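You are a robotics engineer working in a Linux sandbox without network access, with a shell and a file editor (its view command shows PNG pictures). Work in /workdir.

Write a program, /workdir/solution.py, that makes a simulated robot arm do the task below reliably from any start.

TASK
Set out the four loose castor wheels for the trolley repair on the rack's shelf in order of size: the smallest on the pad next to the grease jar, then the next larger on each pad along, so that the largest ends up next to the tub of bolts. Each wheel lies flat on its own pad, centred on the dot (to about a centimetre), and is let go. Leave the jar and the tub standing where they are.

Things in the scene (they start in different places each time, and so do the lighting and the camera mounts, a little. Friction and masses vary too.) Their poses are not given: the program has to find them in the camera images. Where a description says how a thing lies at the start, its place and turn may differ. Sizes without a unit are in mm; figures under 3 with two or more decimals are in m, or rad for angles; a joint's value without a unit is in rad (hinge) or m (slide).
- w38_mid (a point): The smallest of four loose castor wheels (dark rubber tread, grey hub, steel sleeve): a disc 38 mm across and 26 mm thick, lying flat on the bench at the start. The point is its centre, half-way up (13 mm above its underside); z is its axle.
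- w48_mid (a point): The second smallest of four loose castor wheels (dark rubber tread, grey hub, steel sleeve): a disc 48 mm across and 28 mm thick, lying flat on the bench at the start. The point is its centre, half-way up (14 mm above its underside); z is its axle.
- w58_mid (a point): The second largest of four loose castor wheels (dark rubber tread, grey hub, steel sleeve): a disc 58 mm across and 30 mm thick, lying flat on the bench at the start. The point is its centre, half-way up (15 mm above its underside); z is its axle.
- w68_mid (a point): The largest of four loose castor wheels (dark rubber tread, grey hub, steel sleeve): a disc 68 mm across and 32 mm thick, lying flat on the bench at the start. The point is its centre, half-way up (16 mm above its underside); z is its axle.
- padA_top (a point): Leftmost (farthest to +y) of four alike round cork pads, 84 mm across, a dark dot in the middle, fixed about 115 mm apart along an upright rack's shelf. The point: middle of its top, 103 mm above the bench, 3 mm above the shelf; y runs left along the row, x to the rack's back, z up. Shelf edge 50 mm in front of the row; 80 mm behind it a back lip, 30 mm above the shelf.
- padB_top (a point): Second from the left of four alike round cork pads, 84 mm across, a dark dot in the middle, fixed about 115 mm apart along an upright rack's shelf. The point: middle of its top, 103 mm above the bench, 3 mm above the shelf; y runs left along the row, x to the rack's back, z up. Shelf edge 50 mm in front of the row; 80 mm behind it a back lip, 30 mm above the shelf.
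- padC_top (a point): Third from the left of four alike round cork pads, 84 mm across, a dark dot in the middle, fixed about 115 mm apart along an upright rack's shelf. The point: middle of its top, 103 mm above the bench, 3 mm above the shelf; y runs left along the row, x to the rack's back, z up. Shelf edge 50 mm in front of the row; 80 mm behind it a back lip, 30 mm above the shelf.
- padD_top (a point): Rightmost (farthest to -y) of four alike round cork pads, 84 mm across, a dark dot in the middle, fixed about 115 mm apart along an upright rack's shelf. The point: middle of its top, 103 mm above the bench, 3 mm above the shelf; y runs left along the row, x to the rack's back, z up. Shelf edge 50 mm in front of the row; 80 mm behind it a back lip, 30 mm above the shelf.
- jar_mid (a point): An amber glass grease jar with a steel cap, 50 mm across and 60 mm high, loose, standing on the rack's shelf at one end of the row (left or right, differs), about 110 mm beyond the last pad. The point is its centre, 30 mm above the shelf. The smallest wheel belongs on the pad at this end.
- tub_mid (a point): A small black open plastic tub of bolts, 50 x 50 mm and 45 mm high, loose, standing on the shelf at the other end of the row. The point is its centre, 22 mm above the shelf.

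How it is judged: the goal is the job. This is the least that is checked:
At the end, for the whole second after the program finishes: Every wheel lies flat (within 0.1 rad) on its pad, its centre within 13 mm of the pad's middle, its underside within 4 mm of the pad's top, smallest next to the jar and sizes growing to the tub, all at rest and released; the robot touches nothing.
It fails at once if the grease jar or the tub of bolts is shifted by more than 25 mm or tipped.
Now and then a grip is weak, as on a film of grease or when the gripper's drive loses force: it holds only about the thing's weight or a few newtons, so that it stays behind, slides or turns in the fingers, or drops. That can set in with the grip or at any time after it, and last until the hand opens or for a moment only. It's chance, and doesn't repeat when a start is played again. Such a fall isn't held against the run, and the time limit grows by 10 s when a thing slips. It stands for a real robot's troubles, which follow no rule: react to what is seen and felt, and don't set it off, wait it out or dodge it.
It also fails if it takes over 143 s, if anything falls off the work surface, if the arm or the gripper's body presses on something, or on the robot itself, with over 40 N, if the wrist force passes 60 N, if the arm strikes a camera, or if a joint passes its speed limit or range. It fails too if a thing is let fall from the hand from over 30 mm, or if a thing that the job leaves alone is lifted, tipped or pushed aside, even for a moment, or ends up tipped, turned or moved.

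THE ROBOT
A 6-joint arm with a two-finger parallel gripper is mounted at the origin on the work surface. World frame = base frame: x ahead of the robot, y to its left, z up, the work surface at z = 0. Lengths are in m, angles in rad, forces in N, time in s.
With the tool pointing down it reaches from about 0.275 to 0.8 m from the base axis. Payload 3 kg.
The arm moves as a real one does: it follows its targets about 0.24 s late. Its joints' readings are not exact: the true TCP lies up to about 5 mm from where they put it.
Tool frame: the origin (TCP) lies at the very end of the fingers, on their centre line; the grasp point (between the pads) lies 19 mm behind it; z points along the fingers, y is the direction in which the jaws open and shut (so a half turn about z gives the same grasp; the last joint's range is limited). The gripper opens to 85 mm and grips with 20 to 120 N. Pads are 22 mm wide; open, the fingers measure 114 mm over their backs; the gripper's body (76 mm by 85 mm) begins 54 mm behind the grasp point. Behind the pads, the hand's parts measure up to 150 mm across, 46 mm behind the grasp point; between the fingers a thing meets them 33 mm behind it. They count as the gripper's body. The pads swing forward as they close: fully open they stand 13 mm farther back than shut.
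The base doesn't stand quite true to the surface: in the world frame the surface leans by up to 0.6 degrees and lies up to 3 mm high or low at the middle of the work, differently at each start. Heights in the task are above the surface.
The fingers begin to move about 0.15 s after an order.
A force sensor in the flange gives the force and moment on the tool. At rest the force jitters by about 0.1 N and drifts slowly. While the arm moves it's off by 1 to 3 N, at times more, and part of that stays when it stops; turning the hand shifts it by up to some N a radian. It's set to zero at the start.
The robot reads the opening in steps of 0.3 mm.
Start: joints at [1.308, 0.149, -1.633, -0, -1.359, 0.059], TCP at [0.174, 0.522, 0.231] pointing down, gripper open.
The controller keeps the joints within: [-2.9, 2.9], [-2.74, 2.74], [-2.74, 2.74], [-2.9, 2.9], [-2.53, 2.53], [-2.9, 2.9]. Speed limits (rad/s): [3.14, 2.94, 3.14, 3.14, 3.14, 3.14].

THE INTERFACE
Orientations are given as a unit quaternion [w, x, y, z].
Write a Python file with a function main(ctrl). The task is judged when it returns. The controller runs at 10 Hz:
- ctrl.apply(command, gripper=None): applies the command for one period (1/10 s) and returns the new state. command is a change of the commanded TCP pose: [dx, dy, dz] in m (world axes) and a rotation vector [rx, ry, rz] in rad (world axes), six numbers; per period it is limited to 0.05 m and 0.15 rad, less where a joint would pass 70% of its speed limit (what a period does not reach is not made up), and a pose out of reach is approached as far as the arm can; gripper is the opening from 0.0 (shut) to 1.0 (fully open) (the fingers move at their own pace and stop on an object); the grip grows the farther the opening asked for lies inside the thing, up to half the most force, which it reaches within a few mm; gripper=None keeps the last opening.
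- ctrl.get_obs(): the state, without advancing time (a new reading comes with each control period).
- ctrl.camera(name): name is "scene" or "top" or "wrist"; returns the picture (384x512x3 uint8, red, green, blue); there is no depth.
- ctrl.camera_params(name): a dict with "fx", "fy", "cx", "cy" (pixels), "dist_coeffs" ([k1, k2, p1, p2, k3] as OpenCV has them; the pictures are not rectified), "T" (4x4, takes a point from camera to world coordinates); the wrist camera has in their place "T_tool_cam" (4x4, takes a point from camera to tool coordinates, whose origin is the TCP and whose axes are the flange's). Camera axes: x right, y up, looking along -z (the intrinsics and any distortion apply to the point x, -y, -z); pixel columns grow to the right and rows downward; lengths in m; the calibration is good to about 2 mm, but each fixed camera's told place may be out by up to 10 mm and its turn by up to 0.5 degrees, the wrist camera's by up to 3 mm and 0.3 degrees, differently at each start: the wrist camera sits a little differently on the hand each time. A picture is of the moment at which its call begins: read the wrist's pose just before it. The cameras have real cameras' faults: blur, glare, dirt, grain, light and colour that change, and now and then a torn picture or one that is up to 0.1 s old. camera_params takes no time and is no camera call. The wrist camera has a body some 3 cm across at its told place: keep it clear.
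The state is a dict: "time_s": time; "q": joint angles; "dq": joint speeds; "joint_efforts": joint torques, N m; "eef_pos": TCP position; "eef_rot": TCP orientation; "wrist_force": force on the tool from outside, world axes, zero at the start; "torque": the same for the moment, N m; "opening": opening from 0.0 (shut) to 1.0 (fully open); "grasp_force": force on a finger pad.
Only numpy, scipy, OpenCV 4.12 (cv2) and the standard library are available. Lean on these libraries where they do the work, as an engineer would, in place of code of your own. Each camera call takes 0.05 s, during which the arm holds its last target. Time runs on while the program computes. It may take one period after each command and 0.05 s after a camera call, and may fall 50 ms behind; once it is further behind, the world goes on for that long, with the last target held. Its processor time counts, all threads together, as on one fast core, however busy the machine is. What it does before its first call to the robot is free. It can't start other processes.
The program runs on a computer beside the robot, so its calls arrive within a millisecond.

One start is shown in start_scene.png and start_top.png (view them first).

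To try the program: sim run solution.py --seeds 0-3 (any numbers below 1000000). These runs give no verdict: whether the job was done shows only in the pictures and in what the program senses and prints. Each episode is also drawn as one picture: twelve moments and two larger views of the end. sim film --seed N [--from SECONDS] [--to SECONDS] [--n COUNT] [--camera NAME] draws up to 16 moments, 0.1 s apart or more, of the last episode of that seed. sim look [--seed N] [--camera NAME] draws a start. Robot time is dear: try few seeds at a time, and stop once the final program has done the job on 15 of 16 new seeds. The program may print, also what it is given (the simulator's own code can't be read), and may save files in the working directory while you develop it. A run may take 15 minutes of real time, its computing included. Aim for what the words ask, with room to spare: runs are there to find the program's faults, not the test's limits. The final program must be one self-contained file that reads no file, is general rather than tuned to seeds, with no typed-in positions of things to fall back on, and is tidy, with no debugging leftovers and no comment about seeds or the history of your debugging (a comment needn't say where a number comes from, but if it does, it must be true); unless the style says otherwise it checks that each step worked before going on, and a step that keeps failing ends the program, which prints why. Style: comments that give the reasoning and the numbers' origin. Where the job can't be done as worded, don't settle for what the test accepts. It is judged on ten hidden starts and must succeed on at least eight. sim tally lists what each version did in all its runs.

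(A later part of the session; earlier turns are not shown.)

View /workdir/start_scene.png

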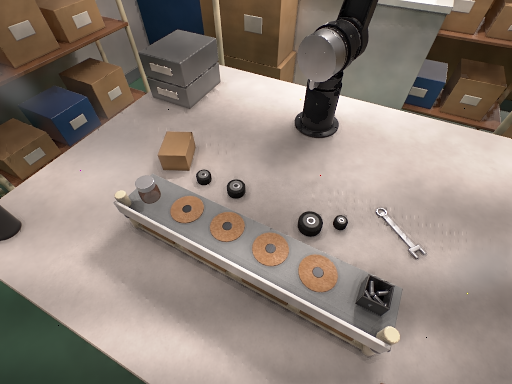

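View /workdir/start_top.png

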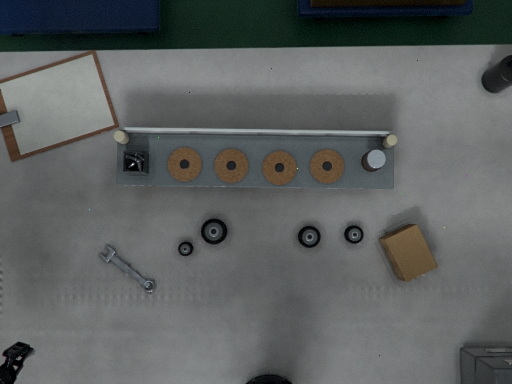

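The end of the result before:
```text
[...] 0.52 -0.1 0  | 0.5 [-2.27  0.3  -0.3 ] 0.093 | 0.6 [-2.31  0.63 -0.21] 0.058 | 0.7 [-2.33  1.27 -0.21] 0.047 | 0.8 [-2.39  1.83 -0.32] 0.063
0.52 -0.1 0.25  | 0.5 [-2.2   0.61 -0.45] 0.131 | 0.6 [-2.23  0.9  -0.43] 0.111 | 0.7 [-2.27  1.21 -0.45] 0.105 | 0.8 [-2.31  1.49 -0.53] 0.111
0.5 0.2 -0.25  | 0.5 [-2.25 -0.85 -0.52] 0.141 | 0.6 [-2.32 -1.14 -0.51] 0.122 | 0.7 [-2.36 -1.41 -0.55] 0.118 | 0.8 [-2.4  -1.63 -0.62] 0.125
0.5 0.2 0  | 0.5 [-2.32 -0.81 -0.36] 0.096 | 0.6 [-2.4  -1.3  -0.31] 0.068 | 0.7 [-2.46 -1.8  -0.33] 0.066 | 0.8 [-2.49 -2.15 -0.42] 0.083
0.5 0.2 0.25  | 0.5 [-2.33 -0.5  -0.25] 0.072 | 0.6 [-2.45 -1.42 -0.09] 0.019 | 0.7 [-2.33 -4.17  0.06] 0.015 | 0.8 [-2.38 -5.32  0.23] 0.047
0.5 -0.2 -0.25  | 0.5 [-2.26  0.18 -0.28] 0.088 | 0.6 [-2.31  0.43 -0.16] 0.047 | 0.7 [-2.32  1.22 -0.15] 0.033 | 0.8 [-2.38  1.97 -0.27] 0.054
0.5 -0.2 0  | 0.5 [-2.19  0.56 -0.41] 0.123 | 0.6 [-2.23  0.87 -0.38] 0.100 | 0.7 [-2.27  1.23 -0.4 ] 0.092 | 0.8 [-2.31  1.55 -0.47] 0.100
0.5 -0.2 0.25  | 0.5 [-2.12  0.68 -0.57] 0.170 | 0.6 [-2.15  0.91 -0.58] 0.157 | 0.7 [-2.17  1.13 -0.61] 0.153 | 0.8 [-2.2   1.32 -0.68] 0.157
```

```bash
cd /workdir; cat > solution.py <<'E'
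"""Set four castor wheels on the rack's pads, smallest next to the grease jar.

The top camera gives the rough layout; the wrist camera measures everything that
the hand has to meet.  Each grasp is chosen against a model of the hand, because
a wheel can lie so near the shelf that only a leaning hand reaches it.  Every
wheel is checked in the fingers and again on its pad, and is fetched anew if it
has slipped, dropped or come to lie off centre.

Units are m, rad, N and s.  A wheel's place is the middle of its underside.
"""
from itertools import combinations, product

import cv2
import numpy as np
from scipy.ndimage import gaussian_filter1d, maximum_filter
from scipy.spatial.transform import Rotation

# Sizes from the task.  Wheels are numbered 0 (smallest) to 3.
RADIUS = np.array([0.019, 0.024, 0.029, 0.034])
THICKNESS = np.array([0.026, 0.028, 0.030, 0.032])
PAD_RADIUS, PAD_TOP, PAD_PITCH = 0.042, 0.103, 0.115
SHELF_TOP, SHELF_FRONT, SHELF_BACK, LIP_TOP = 0.100, 0.050, 0.080, 0.130
END_GAP, JAR_TOP, TUB_TOP, JAR_RADIUS = 0.110, 0.160, 0.145, 0.025
STROKE, PERIOD, LAG, TIME_LIMIT = 0.085, 0.1, 0.24, 143.0
JOINT_RANGE = np.array([2.9, 2.74, 2.74, 2.9, 2.53, 2.9])

# Sizes measured in the pictures.
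HUB, BORE = 0.68, 0.22          # radii as shares of the wheel's
DOT_RADIUS = 0.011
SHELF_HALF_LENGTH = 0.34
SHELF_THICKNESS = 0.008         # looks like 5 mm; rounded up
CARTON_TOP = 0.08               # the carton on the bench; a generous estimate

# Joint axes and link vectors, fitted to logged joint angles and TCP poses.
AXES = np.array([[0, 0, 1], [0, 1, 0], [0, -1, 0], [0, 0, 1], [0, -1, 0], [0, 0, 1.0]])
LINKS = np.array([[0, 0.0181, 0.283], [0, 0, 0.3768], [0, 0, 0.5043],
                  [0, -0.0504, 0], [0, 0, 0.3186], [0, 0, 0]])

TRAVEL_HEIGHT = 0.195   # the fingertips pass 35 mm over the jar, the tallest thing
CARRY_GAP = 0.022       # wheel over pad: room to slide, yet a short way to fall
TIP_GAP = 0.008         # fingertips over the surface: twice the height error
STANDOFF = 0.075        # from this far back the camera sees a whole wheel
JAW_GAP = 0.009         # each side of the wheel: three times the camera's error
SQUEEZE = 0.007         # "a few mm" inside the wheel gives the full grip
PLACE_TOLERANCE = 0.007  # the centimetre asked for, less the camera's error
MAX_TRIES = 5           # for each wheel

UP = np.array([0.0, 0.0, 1.0])


class Failure(Exception):
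    """The job cannot go on."""


class Retry(Exception):
    """A step went wrong in a way that a fresh look and a fresh grasp can mend."""


def name(size):
    return f"the {2000 * RADIUS[size]:.0f} mm wheel"


def at_height(point, z):
    return np.array([point[0], point[1], z])


def distance_xy(a, b):
    return np.hypot(a[0] - b[0], a[1] - b[1])


def circle(count):
    angle = np.linspace(0, 2 * np.pi, count, endpoint=False)
    return np.c_[np.cos(angle), np.sin(angle), np.zeros(count)]


def lattice(xs, ys, zs):
    return np.stack(np.meshgrid(xs, ys, zs, indexing="ij"), -1).reshape(-1, 3)


# ---------------------------------------------------------------- pictures

class View:
    """A picture together with the pose of the camera that took it."""

    def __init__(self, image, params, pose):
        self.params, self.axes, self.eye = params, pose[:3, :3], pose[:3, 3]
        self.rgb = image.astype(np.float32)
        red, self.green, blue = cv2.split(self.rgb)
        # Logarithms and ratios keep contrasts the same in bright and dim light;
        # the added constants keep the grain of black pixels from counting.
        self.shade = np.log(self.green + 8)
        self.warmth = (red - blue) / (red + self.green + blue + 24)

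    def sample(self, channel, points):
        """Values at a 2-D array of world points; NaN outside the picture."""
        p = self.params
        local = (points - self.eye) @ self.axes
        depth = np.maximum(-local[..., 2], 1e-3)
        x, y = local[..., 0] / depth, -local[..., 1] / depth
        k1, k2, p1, p2, k3 = p["dist_coeffs"]
        r2 = np.minimum(x * x + y * y, 2.0)
        gain = 1 + r2 * (k1 + r2 * (k2 + r2 * k3))
        u = p["fx"] * (x * gain + 2 * p1 * x * y + p2 * (r2 + 2 * x * x)) + p["cx"]
        v = p["fy"] * (y * gain + 2 * p2 * x * y + p1 * (r2 + 2 * y * y)) + p["cy"]
        return cv2.remap(channel, u.astype(np.float32), v.astype(np.float32),
                         cv2.INTER_LINEAR, borderValue=(np.nan,) * 4)

    def slide(self, point, z):
        """Where the line of sight through a point meets the height z."""
        return self.eye + (point - self.eye) * (z - self.eye[2]) / (point[2] - self.eye[2])


class Plan:
    """A picture redrawn to scale on a level plane, where discs are circles."""

    def __init__(self, view, channel, centre, half, step):
        xs, ys = (np.arange(-h, h + step / 2, step) for h in np.broadcast_to(half, 2))
        self.points = lattice(xs, ys, [0.0]).reshape(len(xs), len(ys), 3) + centre
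        self.image = view.sample(channel, self.points)
        self.step = step

    def edges(self, weak):
        """Edge directions, faded where the change per cell is under `weak`."""
        smooth = cv2.GaussianBlur(self.image, (5, 5), 0.8)
        slope = np.nan_to_num(np.gradient(smooth))
        return slope / (np.hypot(*slope) + weak)

    def rings(self, edges, rings):
        """Agreement, -1 to 1, with concentric edges given as (radius, weight).

        A positive weight asks for values that rise outwards.
        """
        reach = int(max(radius for radius, _ in rings) / self.step) + 3
        cells = np.mgrid[-reach:reach + 1, -reach:reach + 1].astype(np.float32)
        rho = np.hypot(*cells) + 1e-6
        kernel = 0
        for radius, weight in rings:
            band = np.exp(-0.5 * ((rho - radius / self.step) / 0.6) ** 2)
            kernel = kernel + weight * band / band.sum()
        return sum(cv2.filter2D(e, -1, kernel * c / rho, borderType=cv2.BORDER_CONSTANT)
                   for e, c in zip(edges, cells))

    def peaks(self, score, least, apart):
        """Cells of the local maxima, best first."""
        top = maximum_filter(score, 2 * int(apart / self.step) + 1)
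        cells = map(tuple, np.argwhere((score == top) & (score > least)))
        return sorted(cells, key=lambda cell: -score[cell])


def fit_disc(view, channel, centre, radius):
    """Fit the rim of a level disc that is brighter than its surround.

    Returns its centre at the given height, its radius there, and the share of
    the rim that lies on the circle.
    """
    spokes = circle(72)
    design = np.c_[spokes[:, :2], np.ones(len(spokes))]
    centre = np.array(centre, float)
    for span in (0.0035, 0.002):
        radii = radius + np.arange(-span, span, 0.0001)
        profile = view.sample(channel, centre + spokes[:, None] * radii[:, None])
        seen = np.isfinite(profile).all(1)
        slope = gaussian_filter1d(np.nan_to_num(profile), 5, order=1, mode="nearest")
        rim = radii[slope.argmin(1)]
        weight = seen.astype(float)
        for _ in range(8):      # reweighting drops spokes spoilt by glare or a finger
            fit = np.linalg.lstsq(design * weight[:, None], rim * weight, rcond=None)[0]
            miss = np.abs(design @ fit - rim)
            weight = seen / (1 + (miss / 0.0007) ** 2)
        centre[:2] += fit[:2]
        radius = fit[2]
    return centre, radius, np.mean(seen & (miss < 0.0007))


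def spot_wheels(view, centre, half, step):
    """Things that look like a flat wheel resting at the height of `centre`.

    Returns (place, score for each size), best first.  The pattern is a dark
    bore, a light hub, a dark tread and a lighter surround.
    """
    top = centre + THICKNESS.mean() * UP
    plan = Plan(view, view.shade, top, half, step)
    edges = plan.edges(0.03)
    scores = np.array([plan.rings(edges, [(BORE * r, 0.15), (HUB * r, -0.5), (r, 0.35)])
                       for r in RADIUS])
    nearby = maximum_filter(scores, (1, 3, 3))
    return [(at_height(plan.points[cell], centre[2]), nearby[:, cell[0], cell[1]])
            for cell in plan.peaks(scores.max(0), 0.3, 0.025)]


def measure_wheel(view, rough, size):
    """The exact place of a flat wheel of this size near `rough`, or None."""
    hub = view.slide(rough + THICKNESS.mean() * UP, rough[2] + THICKNESS[size])
    hub, radius, share = fit_disc(view, view.green, hub, HUB * RADIUS[size])
    # Neighbouring sizes differ by 15 % or more.
    if share > 0.55 and abs(radius / (HUB * RADIUS[size]) - 1) < 0.065:
        return at_height(hub, rough[2])
    return None


def wheels_in(view, centre, half):
    """Size -> exact place of the flat wheels in part of a wrist picture."""
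    found = {}
    for rough, scores in spot_wheels(view, centre, half, 0.0015)[:6]:
        size = int(scores.argmax())
        place = measure_wheel(view, rough, size)
        if place is not None:
            found.setdefault(size, place)
    return found


def spot_pads(view, centre, half):
    """Centres and scores of things that look like a cork pad with its dot."""
    plan = Plan(view, view.warmth, centre, half, 0.002)
    score = plan.rings(plan.edges(0.004), [(PAD_RADIUS, -0.7), (DOT_RADIUS, 0.3)])
    return [(plan.points[cell], score[cell]) for cell in plan.peaks(score, 0.25, 0.04)]


def find_pad_row(view):
    """The four pads, left to right, in a picture of all that the arm can reach."""
    spots = spot_pads(view, np.array([0.54, 0.0, PAD_TOP]), (0.28, 0.5))[:9]
    spots.sort(key=lambda spot: -spot[0][1])
    rows = []
    for four in combinations(spots, 4):
        pads = np.array([pad for pad, _ in four])
        steps = np.diff(pads, axis=0)
        even = np.abs(steps - steps.mean(0)).max() < 0.025
        if even and abs(np.linalg.norm(steps.mean(0)) - PAD_PITCH) < 0.015:
            rows.append((sum(score for _, score in four), pads))
    return max(rows, key=lambda row: row[0])[1] if rows else None


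def meeting_point(sights):
    """The point nearest to several lines of sight, each (eye, point on it)."""
    normal, target = np.zeros((3, 3)), np.zeros(3)
    for eye, point in sights:
        ray = (point - eye) / np.linalg.norm(point - eye)
        across = np.eye(3) - np.outer(ray, ray)
        normal += across
        target += across @ eye
    return np.linalg.solve(normal, target)


# ---------------------------------------------------------------- the rack

class Rack:
    """The rack's frame: origin on the bench under the middle of the row, x to the back."""

    def __init__(self, pads):
        self.pads = pads
        middle = pads.mean(0)
        along = np.polyfit([1.5, 0.5, -0.5, -1.5], pads, 1)[0]
        self.origin = middle - PAD_TOP * UP
        self.set_yaw(np.arctan2(-along[0], along[1]))
        # The bench leans by 0.6 degrees at most.
        self.lean = np.clip(along[2] / PAD_PITCH, -0.0105, 0.0105)

    def set_yaw(self, yaw):
        self.yaw = yaw
        self.axes = Rotation.from_euler("z", yaw).as_matrix()

    def world(self, local):
        local = np.asarray(local, float)
        return self.origin + local @ self.axes.T + self.lean * local[..., 1:2] * UP

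    def local(self, point):
        local = (point - self.origin) @ self.axes
        return local - self.lean * local[..., 1:2] * UP

    def level(self, point, height):
        """The point at a given height over the bench, above or below `point`."""
        return self.world(at_height(self.local(point), height))

    def covers(self, point, margin=0.0):
        x, y, _ = np.moveaxis(self.local(point), -1, 0)
        return ((x > -SHELF_FRONT - margin) & (x < SHELF_BACK + margin)
                & (np.abs(y) < SHELF_HALF_LENGTH + margin))

    def fit_edge(self, views):
        """Align the frame with the shelf's edge; the pads stray some mm from their line."""
        offsets = np.arange(-0.012, 0.012, 0.0005)
        ys = np.arange(-0.26, 0.26, 0.004)
        points = self.world(lattice(offsets - SHELF_FRONT, ys, [SHELF_TOP]))
        points = points.reshape(len(offsets), len(ys), 3)
        strength = 0
        for view in views:
            colour = np.log(view.sample(view.rgb, points) + 8)
            change = np.linalg.norm(gaussian_filter1d(colour, 1.5, axis=0, order=1), axis=2)
            change = np.nan_to_num(change)
            strength = strength + change / (change + 0.01)   # length counts, not contrast
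        rows = np.arange(len(offsets))

        def support(line):
            row = np.interp(line[0] - line[1] * ys, offsets, rows).round().astype(int)
            return strength[row, np.arange(len(ys))].sum()

        offset, turn = max(product(np.arange(-0.006, 0.0061, 0.0005),
                                   np.arange(-0.03, 0.031, 0.002)), key=support)
        self.origin = self.world([offset, 0, 0])
        self.set_yaw(self.yaw + turn)

    def end(self, side, height):
        """Where the thing beyond the left (0) or right (1) end pad is expected."""
        y = self.local(self.pads[-side])[1] + END_GAP * (1 - 2 * side)
        return self.world([0.0, y, height])

    def solid(self):
        """Points on the shelf, its front edge, its back lip and the frames at its ends."""
        ys = np.arange(-SHELF_HALF_LENGTH, SHELF_HALF_LENGTH, 0.012)
        xs = np.arange(-SHELF_FRONT, SHELF_BACK, 0.012)
        ends = np.outer([-1, 1], [SHELF_HALF_LENGTH, SHELF_HALF_LENGTH - 0.035]).ravel()
        return self.world(np.vstack([
            lattice(xs, ys, [SHELF_TOP]),
            lattice([-SHELF_FRONT], ys + 0.006, [SHELF_TOP, SHELF_TOP - SHELF_THICKNESS]),
            lattice([SHELF_BACK - 0.003], ys, [LIP_TOP]),
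            lattice(xs, ends, np.arange(0.01, SHELF_TOP, 0.02))]))


def find_tub(view, expected):
    """Where the tub would be at this end, and how much it looks like one.

    The tub is a square much darker than the shelf round it, and busy with
    bolts; the jar's cap is plain, and rarely dark.
    """
    plan = Plan(view, view.shade, expected, 0.05, 0.002)
    image = np.nan_to_num(plan.image, nan=np.nanmedian(plan.image))
    # Closing over the bolts leaves the black of the tub.
    dark = cv2.blur(cv2.morphologyEx(image, cv2.MORPH_OPEN, np.ones((7, 7))), (25, 25))
    row, column = np.add(np.unravel_index(dark[12:-12, 12:-12].argmin(), (27, 27)), 12)
    darkness = np.percentile(image, 75) - dark[row, column]
    detail = np.abs(image - cv2.medianBlur(image, 5))
    busyness = detail[row - 8:row + 9, column - 8:column + 9].mean()
    return plan.points[row, column], darkness + 5 * busyness


def find_jar(view, expected):
    """Where the jar's cap would be at this end, and how round the thing there is."""
    plan = Plan(view, view.shade, expected, 0.06, 0.0015)
    cool = Plan(view, view.warmth, expected, 0.06, 0.0015)
    score = (np.abs(plan.rings(plan.edges(0.03), [(JAR_RADIUS, 1)]))
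             + np.abs(cool.rings(cool.edges(0.006), [(JAR_RADIUS, 1)])))
    score[np.linalg.norm(plan.points - expected, axis=2) > 0.03] = 0
    cell = np.unravel_index(score.argmax(), score.shape)
    return plan.points[cell], score[cell]


def find_clutter(view, rack, wheels):
    """Points on the other things on the bench: (the brown carton, flat tools)."""
    centre, half, step = rack.world([-0.15, 0, 0.0]), (0.2, 0.5), 0.003
    colour = Plan(view, view.warmth, centre + 0.04 * UP, half, step)
    shade = Plan(view, view.shade, centre, half, step)

    def on_open_bench(plan, margin):
        free = ~rack.covers(view.slide(plan.points.reshape(-1, 3).T[:, None].T[:, 0], 0)
                            if False else plan.points, 0.015)
        for size, place in wheels.items():
            apart = np.linalg.norm(plan.points[..., :2] - place[:2], axis=2)
            free &= apart > RADIUS[size] + margin
        return free

    warmth = np.nan_to_num(cv2.GaussianBlur(colour.image, (5, 5), 1))
    brown = (warmth > np.median(warmth) + 0.07) & on_open_bench(colour, 0.005)
    brown = cv2.morphologyEx(brown.astype(np.uint8), cv2.MORPH_OPEN, np.ones((7, 7))) > 0
    outline = colour.points[::3, ::3][brown[::3, ::3]]
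    carton = np.vstack([at_level for z in np.linspace(0.02, CARTON_TOP, 4)
                        for at_level in [outline + (z - 0.04) * UP]])
    # A tool is a thin streak against the bench; a wheel's shadow reaches about 20 mm.
    grey = np.nan_to_num(shade.image, nan=np.nanmedian(shade.image))
    streak = np.abs(grey - cv2.blur(grey, (11, 11))) > 0.15
    tools = shade.points[streak & on_open_bench(shade, 0.02)] + 0.01 * UP
    return carton, tools


def cylinder(base, radius, height):
    """Points on the side and top of an upright cylinder."""
    ring = circle(24)
    side = [base + radius * ring + z * UP for z in np.linspace(0.01, height, 3)]
    return np.vstack(side + [base + 0.5 * radius * ring[::2] + height * UP])


# ---------------------------------------------------------------- arm and hand

def hand_frame(yaw, tilt=0.0):
    """Tool pointing down, camera towards `yaw`, wrist leaning back by `tilt`."""
    return Rotation.from_euler("ZYX", [yaw, -tilt, np.pi]).as_matrix()


def tip_setback(width):
    """How far the fingertips stand behind the TCP: 13 mm open, along the links' arc."""
    return 0.013 * (width / STROKE) ** 2.5


def hand_boxes(width, camera):
    """The hand as boxes in the tool frame, (centres, half sizes).

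    Sizes are the task's; the links' depth and the wrist's girth are estimates.
    """
    tip, inner = -tip_setback(width), width / 2
    boxes = [[(-0.011, 0.011), sorted(side * np.array([inner, inner + 0.0145])),
              (tip - 0.040, tip)] for side in (-1, 1)]
    links, knuckles = inner + 0.024, 0.064 + 0.011 * width / STROKE
    boxes += [[(-0.018, 0.018), (-links, links), (-0.065, -0.048)],
              [(-0.020, 0.020), (-knuckles, knuckles), (-0.115, -0.060)],
              [(-0.038, 0.038), (-0.043, 0.043), (-0.160, -0.073)],
              [(-0.050, 0.050), (-0.050, 0.050), (-0.320, -0.160)],
              [(c - 0.022, c + 0.022) for c in camera]]
    boxes = np.array(boxes)
    return boxes.mean(2), np.diff(boxes)[..., 0] / 2


def clearance(points, boxes, frame, positions):
    """The least gap between obstacle points and the hand, over several positions."""
    centres, halves = boxes
    least = np.inf
    for position in positions if len(points) else []:
        beyond = np.abs(((points - position) @ frame)[:, None] - centres) - halves
        gap = np.linalg.norm(np.maximum(beyond, 0), axis=2) + np.minimum(beyond.max(2), 0)
        least = min(least, gap.min())
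    return least


def forward(q):
    """TCP position, tool frame and Jacobian."""
    frame, position, pivots, axes = np.eye(3), np.zeros(3), [], []
    for axis, link, turn in zip(AXES, LINKS, Rotation.from_rotvec(AXES * q[:, None]).as_matrix()):
        pivots.append(position)
        axes.append(frame @ axis)
        frame = frame @ turn
        position = position + frame @ link
    jacobian = np.hstack([np.cross(axes, position - pivots), axes]).T
    return position, frame * [-1, -1, 1], jacobian


def joint_path(q, position, frame, steps=8):
    """Joint angles along the straight way to a pose; None if the arm can't follow it."""
    start, start_frame, _ = forward(q)
    turn = Rotation.from_matrix(frame @ start_frame.T).as_rotvec()
    path = [q]
    for share in np.arange(1, steps + 1) / steps:
        goal = start + share * (position - start)
        goal_frame = Rotation.from_rotvec(share * turn).as_matrix() @ start_frame
        for _ in range(8):
            now, now_frame, jacobian = forward(q)
            error = np.r_[goal - now, Rotation.from_matrix(goal_frame @ now_frame.T).as_rotvec()]
            if np.abs(error).max() < 5e-4:
                break
            q = q + np.linalg.solve(jacobian, error)
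        # With the fifth joint near zero the wrist is singular and would whip round.
        if np.abs(error).max() > 2e-3 or q[4] > -0.14 or (np.abs(q) > JOINT_RANGE - 0.03).any():
            return None
        path.append(q)
    return np.array(path)


def reachable(q, poses):
    for position, frame in poses:
        path = joint_path(q, position, frame, 5)
        if path is None:
            return False
        q = path[-1]
    return True


class Arm:
    """Smooth moves, the gripper and the cameras."""

    def __init__(self, ctrl):
        self.ctrl = ctrl
        self.state = ctrl.get_obs()
        self.position, self.frame = self.measured_pose()    # the commanded pose
        self.home = self.position, self.frame
        self.width = STROKE
        self.camera = np.array(ctrl.camera_params("wrist")["T_tool_cam"])

    def measured_pose(self):
        frame = Rotation.from_quat(self.state["eef_rot"], scalar_first=True).as_matrix()
        return np.array(self.state["eef_pos"]), frame

    def joints(self):
        """Joint angles at the commanded pose, which the readings trail."""
        q = np.array(self.state["q"])
        path = joint_path(q, self.position, self.frame, 1)
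        return q if path is None else path[-1]

    def step(self, shift=np.zeros(3), turn=np.zeros(3)):
        self.state = self.ctrl.apply(np.r_[shift, turn], self.width / STROKE)
        self.position = self.position + shift
        self.frame = Rotation.from_rotvec(turn).as_matrix() @ self.frame

    def wait(self, seconds):
        for _ in range(round(seconds / PERIOD)):
            self.step()

    def move(self, position, frame=None, speed=0.35, guard=None):
        """Go straight to a pose; with a guard, back off at a force above it."""
        frame = self.frame if frame is None else frame
        path = joint_path(self.joints(), position, frame)
        if path is None:
            raise Failure(f"the arm cannot go to {np.round(position, 3)}")
        start, shift = self.position, position - self.position
        turn = Rotation.from_matrix(frame @ self.frame.T).as_rotvec()
        sweep = np.abs(np.diff(path, axis=0)).max() * (len(path) - 1)
        # Top speeds stay below those at which the controller would cut a command
        # short (1.5 rad/s for the tool, 2 rad/s for a joint).
        seconds = np.pi / 2 * max(np.linalg.norm(shift) / speed,
                                  np.linalg.norm(turn) / 1.2, sweep / 1.6)
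        seconds = max(seconds, np.sqrt(5 * np.linalg.norm(shift)))   # at most 1 m/s^2
        angle = np.linspace(0, np.pi, int(seconds / PERIOD) + 2)
        rest = np.array(self.state["wrist_force"])
        for share in -np.diff(np.cos(angle)) / 2:
            self.step(share * shift, share * turn)
            if guard and np.linalg.norm(self.state["wrist_force"] - rest) > guard:
                self.step(self.measured_pose()[0] - self.position
                          - 0.003 * shift / np.linalg.norm(shift))
                self.move(start)
                raise Retry("the hand met something on its way")

    def settle(self):
        """Wait until the arm stands still, and make up any part of a move it lost."""
        for _ in range(2):
            for _ in range(12):
                before = self.measured_pose()[0]
                self.step()
                if np.linalg.norm(self.measured_pose()[0] - before) < 0.0003:
                    break
            goal, (position, frame) = (self.position, self.frame), self.measured_pose()
            if np.linalg.norm(position - goal[0]) < 0.002:
                return
            self.position, self.frame = position, frame
            self.move(*goal, speed=0.05)

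    def lower_until_touch(self, lowest):
        """Creep down until the load is carried from below, or to the height `lowest`.

        Against the bench the force rises by some 40 N per mm, hence the crawl.
        """
        speed = 0.004
        recent = [self.state["wrist_force"][2]]
        while self.position[2] > lowest:
            self.step(-speed * PERIOD * UP)
            if self.state["wrist_force"][2] - np.median(recent[-8:]) > 2.5:
                self.step(speed * LAG * UP)     # take back what the arm has yet to follow
                return
            recent.append(self.state["wrist_force"][2])

    def opening(self):
        return self.state["opening"] * STROKE

    def set_jaws(self, width):
        self.width = min(width, STROKE)
        self.wait(0.3)      # the fingers start 0.15 s late
        for _ in range(10):
            before = self.opening()
            self.step()
            if abs(self.opening() - before) < 0.0005:
                break

    def look(self, camera="wrist", frames=3):
        """The median of a few pictures, which is rid of torn ones and of some grain."""
        self.state = self.ctrl.get_obs()
        params = self.ctrl.camera_params(camera)
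        if camera == "wrist":
            pose = np.eye(4)
            pose[:3, 3], pose[:3, :3] = self.measured_pose()
            pose = pose @ self.camera
        else:
            pose = np.array(params["T"])
        a, b, c = (self.ctrl.camera(camera) for _ in range(3))
        return View(np.maximum(np.minimum(a, b), np.minimum(np.maximum(a, b), c)), params, pose)

    def travel(self, position, frame):
        """Take the empty hand to a pose, over the top of everything."""
        if self.position[2] < TRAVEL_HEIGHT - 0.015:
            self.move(at_height(self.position, TRAVEL_HEIGHT))
        self.move(at_height(position, max(position[2], TRAVEL_HEIGHT)), frame)
        if position[2] < TRAVEL_HEIGHT:
            self.move(position)
        self.settle()

    def aim(self, point, frame, distance):
        """The TCP position at which the wrist camera looks straight at a point."""
        return point - frame @ (self.camera[:3, 3] - distance * self.camera[:3, 2])


# ---------------------------------------------------------------- the job

class Grasp:
    """A way of holding a flat wheel by its tread, and the way in to it."""

    def __init__(self, size, place, yaw, tilt):
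        self.size, self.place, self.yaw, self.tilt = size, place, yaw, tilt
        self.frame = hand_frame(yaw, tilt)
        self.width = min(2 * (RADIUS[size] + JAW_GAP), STROKE)
        fingers = self.frame[:, 2]
        # The fingers' centre line runs through the wheel's middle and ends where
        # the lower corner of a pad (22 mm wide) is TIP_GAP above the surface.
        tip_height = TIP_GAP + 0.011 * np.sin(tilt)
        middle = THICKNESS[size] / 2
        reach = (middle - tip_height) / np.cos(tilt) + tip_setback(2 * RADIUS[size])
        self.position = place + middle * UP + reach * fingers
        # Back off along the fingers just far enough to be out from under the
        # shelf, then straight up: farther back, the elbow reaches its limit.
        self.clear = self.position - 0.06 * fingers
        self.standoff = self.clear + (STANDOFF - 0.06) * UP

    def way_in(self):
        return [self.position, (self.position + self.clear) / 2, self.clear,
                self.clear + 0.035 * UP, self.clear + 0.07 * UP]


class Job:
    def __init__(self, ctrl):
        self.arm = Arm(ctrl)
        self.wheels = {}        # size -> where it was last seen
        self.done = set()       # sizes seen lying well on their pads

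    # ------------------------------------------------------------ surveying

    def survey(self):
        for _ in range(3):
            top = self.arm.look("top")
            rough = find_pad_row(top)
            if rough is not None:
                break
        else:
            raise Failure("the top camera does not show a row of four pads")
        self.rack = Rack(rough)
        views = [self.look_at_pad(pad) for pad in rough]
        self.rack = Rack(np.array([self.measure_pad(pad, views) for pad in rough]))
        self.rack.fit_edge(views)
        # The pads, seen by both cameras, show how far the top one is out.
        self.top_error = np.mean([top.slide(old, new[2]) - new
                                  for old, new in zip(rough, self.rack.pads)], axis=0)
        top.eye = top.eye - self.top_error
        self.tell_ends(top, views)
        self.note_wheels(top)
        self.carton, self.tools = find_clutter(top, self.rack, self.wheels)

    def look_at_pad(self, pad):
        frame = hand_frame(self.rack.yaw)
        # From 0.25 m the picture takes in the neighbours on both sides.
        self.arm.travel(self.arm.aim(pad, frame, 0.27), frame)
        return self.arm.look()

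    def measure_pad(self, rough, views):
        """Triangulate a pad's centre from the wrist pictures that show it whole."""
        sights = []
        for view in views:
            if distance_xy(view.eye, rough) > 1.6 * PAD_PITCH:
                continue
            for spot, _ in spot_pads(view, rough, 0.07)[:1]:
                centre, radius, share = fit_disc(view, view.warmth, spot, PAD_RADIUS)
                if share > 0.35 and abs(radius / PAD_RADIUS - 1) < 0.06:
                    sights.append((view.eye, centre, radius))
        if not sights:
            raise Failure("the wrist camera cannot make out a pad")
        if len(sights) == 1:    # its known size gives the distance, less exactly
            eye, centre, radius = sights[0]
            return eye + (centre - eye) * PAD_RADIUS / radius
        return meeting_point([sight[:2] for sight in sights])

    def tell_ends(self, top, views):
        """Tell the jar from the tub, and from that give each wheel its pad."""
        rack = self.rack
        tubs, jars, tub_like = [], [], []
        for side in (0, 1):
            pair = (views[-side], top)
            tubs.append([find_tub(view, rack.end(side, TUB_TOP)) for view in pair])
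            jars.append([find_jar(view, rack.end(side, JAR_TOP)) for view in pair])
            tub_like.append(sum(s for _, s in tubs[side]) - sum(s for _, s in jars[side]))
        jar_side = int(np.argmin(tub_like))
        print("ends", np.round([[s for _, s in t] for t in tubs], 2).tolist(), np.round([[s for _, s in t] for t in jars], 2).tolist())
        self.targets = rack.pads[::-1] if jar_side else rack.pads
        jar = rack.level(jars[jar_side][0][0], SHELF_TOP)
        tub = rack.level(tubs[1 - jar_side][1][0], SHELF_TOP)
        print("jar", jar_side, rack.local(jar).round(3), rack.local(jars[jar_side][1][0]).round(3), "tub", rack.local(tub).round(3), rack.local(tubs[1 - jar_side][0][0]).round(3))
        # A circle of 36 mm radius takes in the square tub however it is turned.
        self.fixtures = np.vstack([rack.solid(),
                                   cylinder(jar, JAR_RADIUS + 0.003, JAR_TOP - SHELF_TOP),
                                   cylinder(tub, 0.036, TUB_TOP - SHELF_TOP)])

    def note_wheels(self, top):
        """Give the wheels not yet accounted for the best matches in a top picture."""
        rack = self.rack
        spots = [(rack.level(place, 0), scores) for place, scores
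                 in spot_wheels(top, rack.world([-0.15, 0, 0]), (0.2, 0.5), 0.0015)
                 if not rack.covers(place, -0.015)
                 and all(distance_xy(place, other) > 0.03 for other in self.wheels.values())]
        print("top", [(p[:2].round(3).tolist(), s.round(2).tolist()) for p, s in spots[:7]])
        matches = sorted(((scores[size], size, index) for index, (_, scores) in enumerate(spots)
                          for size in range(4)), reverse=True)
        used = set()
        for score, size, index in matches:
            if score > 0.35 and size not in self.wheels and index not in used:
                self.wheels[size] = spots[index][0]
                used.add(index)

    def note(self, found):
        """Take in what the wrist camera measured; it overrules older sightings."""
        for size, place in found.items():
            for other in [s for s in self.wheels if s != size]:
                if np.linalg.norm(self.wheels[other] - place) < 0.025:
                    del self.wheels[other]
            self.wheels[size] = place

    def search(self, size):
        raise Failure(f"{name(size)} is nowhere to be seen")

    # ------------------------------------------------------------ planning

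    def obstacles(self, size, place):
        others = [cylinder(other, RADIUS[s], THICKNESS[s])
                  for s, other in self.wheels.items() if s != size]
        points = np.vstack([self.fixtures, self.carton] + others)
        return points[np.linalg.norm(points[:, :2] - place[:2], axis=1) < 0.15]

    def choose(self, size, place, tilts, route):
        """The grasp at `place` with the most room that the arm can get to.

        Room beyond 14 mm earns nothing more, so an upright hand, square to the
        rack as it was when the pads were measured, wins wherever it fits.
        """
        ample, least = 0.014, 0.003
        points = self.obstacles(size, place)
        tools = self.tools[np.linalg.norm(self.tools - place, axis=1) < 0.08]
        options = sorted((0.008 * tilt + 0.003 * abs(turn), turn, tilt)
                         for turn in np.radians(np.arange(-100, 101, 10)) for tilt in tilts
                         if tilt == min(tilts) or abs(turn) < 0.9)
        q, best, best_worth = self.arm.joints(), None, -np.inf
        for cost, turn, tilt in options:
            if ample - cost <= best_worth:
                break
            grasp = Grasp(size, place, self.rack.yaw + turn, tilt)
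            boxes = hand_boxes(grasp.width, self.arm.camera[:3, 3])
            # Shadows can pass for tools, so these only make a grasp less welcome.
            cost += 0.5 * max(0.006 - clearance(tools, boxes, grasp.frame, [grasp.position]), 0)
            room = ample
            for position in grasp.way_in():
                room = min(room, clearance(points, boxes, grasp.frame, [position]))
                if room < least or room - cost <= best_worth:
                    break
            else:
                if reachable(q, [(position, grasp.frame) for position in route(grasp)]):
                    best, best_worth = grasp, room - cost
                    best.room = room
        return best

    def choose_pick(self, size):
        def route(grasp):
            return [at_height(grasp.standoff, TRAVEL_HEIGHT), grasp.standoff,
                    grasp.clear, grasp.position]

        tilts = (0.0, 0.15, 0.3, 0.42, 0.52, 0.6, 0.68, 0.76)
        grasp = self.choose(size, self.wheels[size], tilts, route)
        if grasp is None:
            raise Retry("the hand has no room to reach it")
        return grasp

    def carry_route(self, pick, put):
        """From the lifted wheel to just over its pad.

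        It travels along the front of the rack and crosses the shelf only at its
        own pad, so that it would not land on anything else if it dropped.
        """
        rack = self.rack
        hold = put.position - put.place
        over_pad = put.position + CARRY_GAP * UP
        if rack.covers(pick.place, -0.002) and rack.local(pick.place)[2] > SHELF_TOP / 2:
            if distance_xy(pick.place, put.place) < PAD_RADIUS:
                return [over_pad]
            above = (THICKNESS.max() + 0.012) * UP     # over the wheels already placed
            return [at_height(pick.clear, (put.position + above)[2]), put.position + above,
                    over_pad]
        lane = -SHELF_FRONT - RADIUS[pick.size] - 0.022
        height = PAD_TOP + CARRY_GAP
        x, y, _ = rack.local(pick.place + pick.clear - pick.position)
        start = rack.world([min(x, lane), y, height]) + pick.position - pick.place
        end = rack.world([lane, rack.local(put.place)[1], height]) + hold
        return [pick.clear, start, end, over_pad]

    # ------------------------------------------------------------ handling

    def approach(self, size):
        """Bring the open hand to the standoff of a freshly measured wheel."""
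        arm = self.arm
        grasp = self.choose_pick(size)
        arm.width = STROKE
        arm.travel(grasp.standoff, grasp.frame)
        expected = self.wheels.pop(size)
        for _ in range(2):
            self.note(wheels_in(arm.look(), expected, 0.075))
            if size in self.wheels:
                break
        else:
            raise Retry("it is not where it was thought to be")
        print("  seen", (self.wheels[size] - expected).round(4), self.rack.local(self.wheels[size]).round(3))
        moved = distance_xy(self.wheels[size], expected)
        if moved < 0.003:
            room = grasp.room
            grasp = Grasp(size, self.wheels[size], grasp.yaw, grasp.tilt)
            grasp.room = room
        else:
            grasp = self.choose_pick(size)
        if moved > 0.02 or not np.allclose(grasp.frame, arm.frame, atol=0.3):
            arm.travel(grasp.standoff, grasp.frame)
        return grasp

    def gripped(self, size):
        return abs(self.arm.opening() - 2 * RADIUS[size]) < 0.004

    def hub_in_hand(self, grasp):
        """The held wheel's hub in the tool frame, or None if it isn't lying as it was taken."""
        view = self.arm.look()
        position, frame = self.arm.measured_pose()
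        local = (grasp.place + THICKNESS[grasp.size] * UP - grasp.position) @ grasp.frame
        radius = HUB * RADIUS[grasp.size]
        hub, seen, share = fit_disc(view, view.green, position + frame @ local, radius)
        print("  hub", ((hub - position) @ frame - local).round(4), round(seen / radius, 3), round(share, 2), round(self.arm.state["grasp_force"], 1), round(self.arm.opening(), 4), round(self.arm.state["time_s"], 1))
        if share < 0.5 or abs(seen / radius - 1) > 0.08:
            return None
        return (hub - position) @ frame

    def let_go(self, grasp):
        """Open the hand and back away from the wheel."""
        self.arm.set_jaws(grasp.width)
        self.arm.move(self.arm.position + grasp.clear - grasp.position, speed=0.15)

    def fetch(self, size):
        """Pick a wheel up and set it on its pad."""
        arm, target = self.arm, self.targets[size]
        pick = self.approach(size)

        def route(put):
            return self.carry_route(pick, put)[1:] + [put.position, put.clear]

        put = self.choose(size, target, [pick.tilt], route)
        if put is None:
            raise Retry("the hand has no room at its pad")
        print("  pick", np.round([pick.yaw, pick.tilt, pick.room], 3), "put", np.round([put.yaw, put.room], 3), round(arm.state["time_s"], 1))
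        arm.width = pick.width
        arm.move(pick.clear, pick.frame)
        arm.move(pick.position, speed=0.08, guard=10)
        arm.settle()
        arm.set_jaws(2 * RADIUS[size] - SQUEEZE)
        taken = self.hub_in_hand(pick)
        if not self.gripped(size) or arm.state["grasp_force"] < 10:
            self.let_go(pick)
            raise Retry("the fingers got no firm hold")

        def steady():
            now = self.hub_in_hand(pick)
            return taken is None or (now is not None and np.linalg.norm(now - taken) < 0.0015)

        arm.move(pick.position + (pick.clear - pick.position) / 5)
        arm.settle()
        if not steady():
            if self.gripped(size):
                arm.move(pick.position + 0.003 * UP, speed=0.01, guard=None)
            self.let_go(pick)
            raise Retry("it did not come up with the hand")

        waypoints = self.carry_route(pick, put)
        for index, position in enumerate(waypoints):
            last_seen = arm.position + pick.place - pick.position
            arm.move(position, put.frame if index >= len(waypoints) - 2 else pick.frame, 0.3)
            if arm.opening() < 2 * RADIUS[size] - 0.004:
                del self.wheels[size]
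                self.dropped_at = (last_seen + arm.position) / 2
                raise Retry("it dropped out of the fingers")
        arm.settle()

        # Aim the wheel, rather than the hand, at the dot.
        goal = put.position.copy()
        if taken is not None:
            goal[:2] = (target - put.frame @ taken)[:2]
        if steady():
            arm.move(goal + 0.004 * UP, speed=0.04, guard=10)
            arm.settle()
        else:
            arm.move(at_height(goal, arm.position[2]))
        arm.lower_until_touch(goal[2] - 0.004)
        print("  touch", round(arm.position[2] - goal[2], 4), arm.state["wrist_force"].round(1))
        self.wheels[size] = target
        self.let_go(put)
        arm.move(at_height(arm.position, TRAVEL_HEIGHT))
        arm.settle()
        self.inspect(size, arm.look())

    def inspect(self, size, view):
        """Check in a wrist picture that a wheel lies flat and centred on its pad."""
        self.done.discard(size)
        self.wheels.pop(size, None)
        self.note(wheels_in(view, self.targets[size], 0.075))
        if size not in self.wheels:
            raise Retry("it is not lying flat on its pad")
        error = distance_xy(self.wheels[size], self.targets[size])
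        print(f"{name(size)} lies {1000 * error:.1f} mm from its dot")
        if error > PLACE_TOLERANCE:
            raise Retry("it is off centre")
        self.done.add(size)

    def run(self):
        self.survey()
        tries = [0] * 4
        while len(self.done) < 4:
            # Wheels nearest the rack go first, while the shelf is still bare.
            size = max(set(range(4)) - self.done, key=lambda s: self.rack.local(
                self.wheels[s])[0] if s in self.wheels else np.inf)
            tries[size] += 1
            try:
                if size not in self.wheels:
                    self.search(size)
                self.fetch(size)
            except Retry as why:
                print(f"{name(size)}: {why}")
                if tries[size] == MAX_TRIES:
                    raise Failure(f"{MAX_TRIES} tries with {name(size)} failed; last, {why}")


def main(ctrl):
    try:
        Job(ctrl).run()
        print("All four wheels are on their pads.")
    except Failure as why:
        print(f"Stopped: {why}.")
E
python3 - <<'E'
s=open('/workdir/solution.py').read()
a=s.index("        free = ~rack.covers(view.slide");b=s.index("        for size, place in wheels.items():")
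s=s[:a]+"        free = ~rack.covers(plan.points, 0.015)\n"+s[b:]
s=s.replace("""    carton = np.vstack([at_level for z in np.linspace(0.02, CARTON_TOP, 4)
                        for at_level in [outline + (z - 0.04) * UP]])""","""    carton = np.vstack([outline + (z - 0.04) * UP for z in np.linspace(0.02, CARTON_TOP, 4)])""")
open('/workdir/solution.py','w').write(s)
E
cat > off.py <<'E'
import pickle,glob,time,numpy as np,cv2
import solution as S
out=[]
for f in sorted(glob.glob('d/s*.pkl')):
    D=pickle.load(open(f,'rb'));t=time.process_time()
    top=S.View(np.median(D['top'],0),D['top_p'],D['top_p']['T'])
    row=S.find_pad_row(top);print(f,[round(float(s),2) for _,s in S.spot_pads(top,np.array([.54,0,.103]),(.28,.5))[:7]])
    J=S.Job.__new__(S.Job);J.rack=S.Rack(row);J.wheels={}
    J.tell_ends(top,[top]*4);J.note_wheels(top);c,tl=S.find_clutter(top,J.rack,J.wheels);print(time.process_time()-t)
    P=S.Plan(top,top.rgb,np.array([.5,0,.03]),(.25,.5),.0015);im=np.nan_to_num(P.image);im=np.clip(im/np.median(im)*150,0,255).astype('u1').copy()
    px=lambda p:(int((p[1]+.5)/.0015),int((p[0]-.25)/.0015))
    for p in c: cv2.circle(im,px(p),1,(255,0,0))
    for p in tl: cv2.circle(im,px(p),0,(0,0,255))
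    for s,p in J.wheels.items(): cv2.circle(im,px(p),int(S.RADIUS[s]/.0015),(0,255,0))
    out.append(im[::-1,::-1])
cv2.imwrite('d/o.png',np.vstack([np.hstack(out[i:i+3]) for i in (0,3,6,9)])[:,:,::-1])
E
python3 off.py
```

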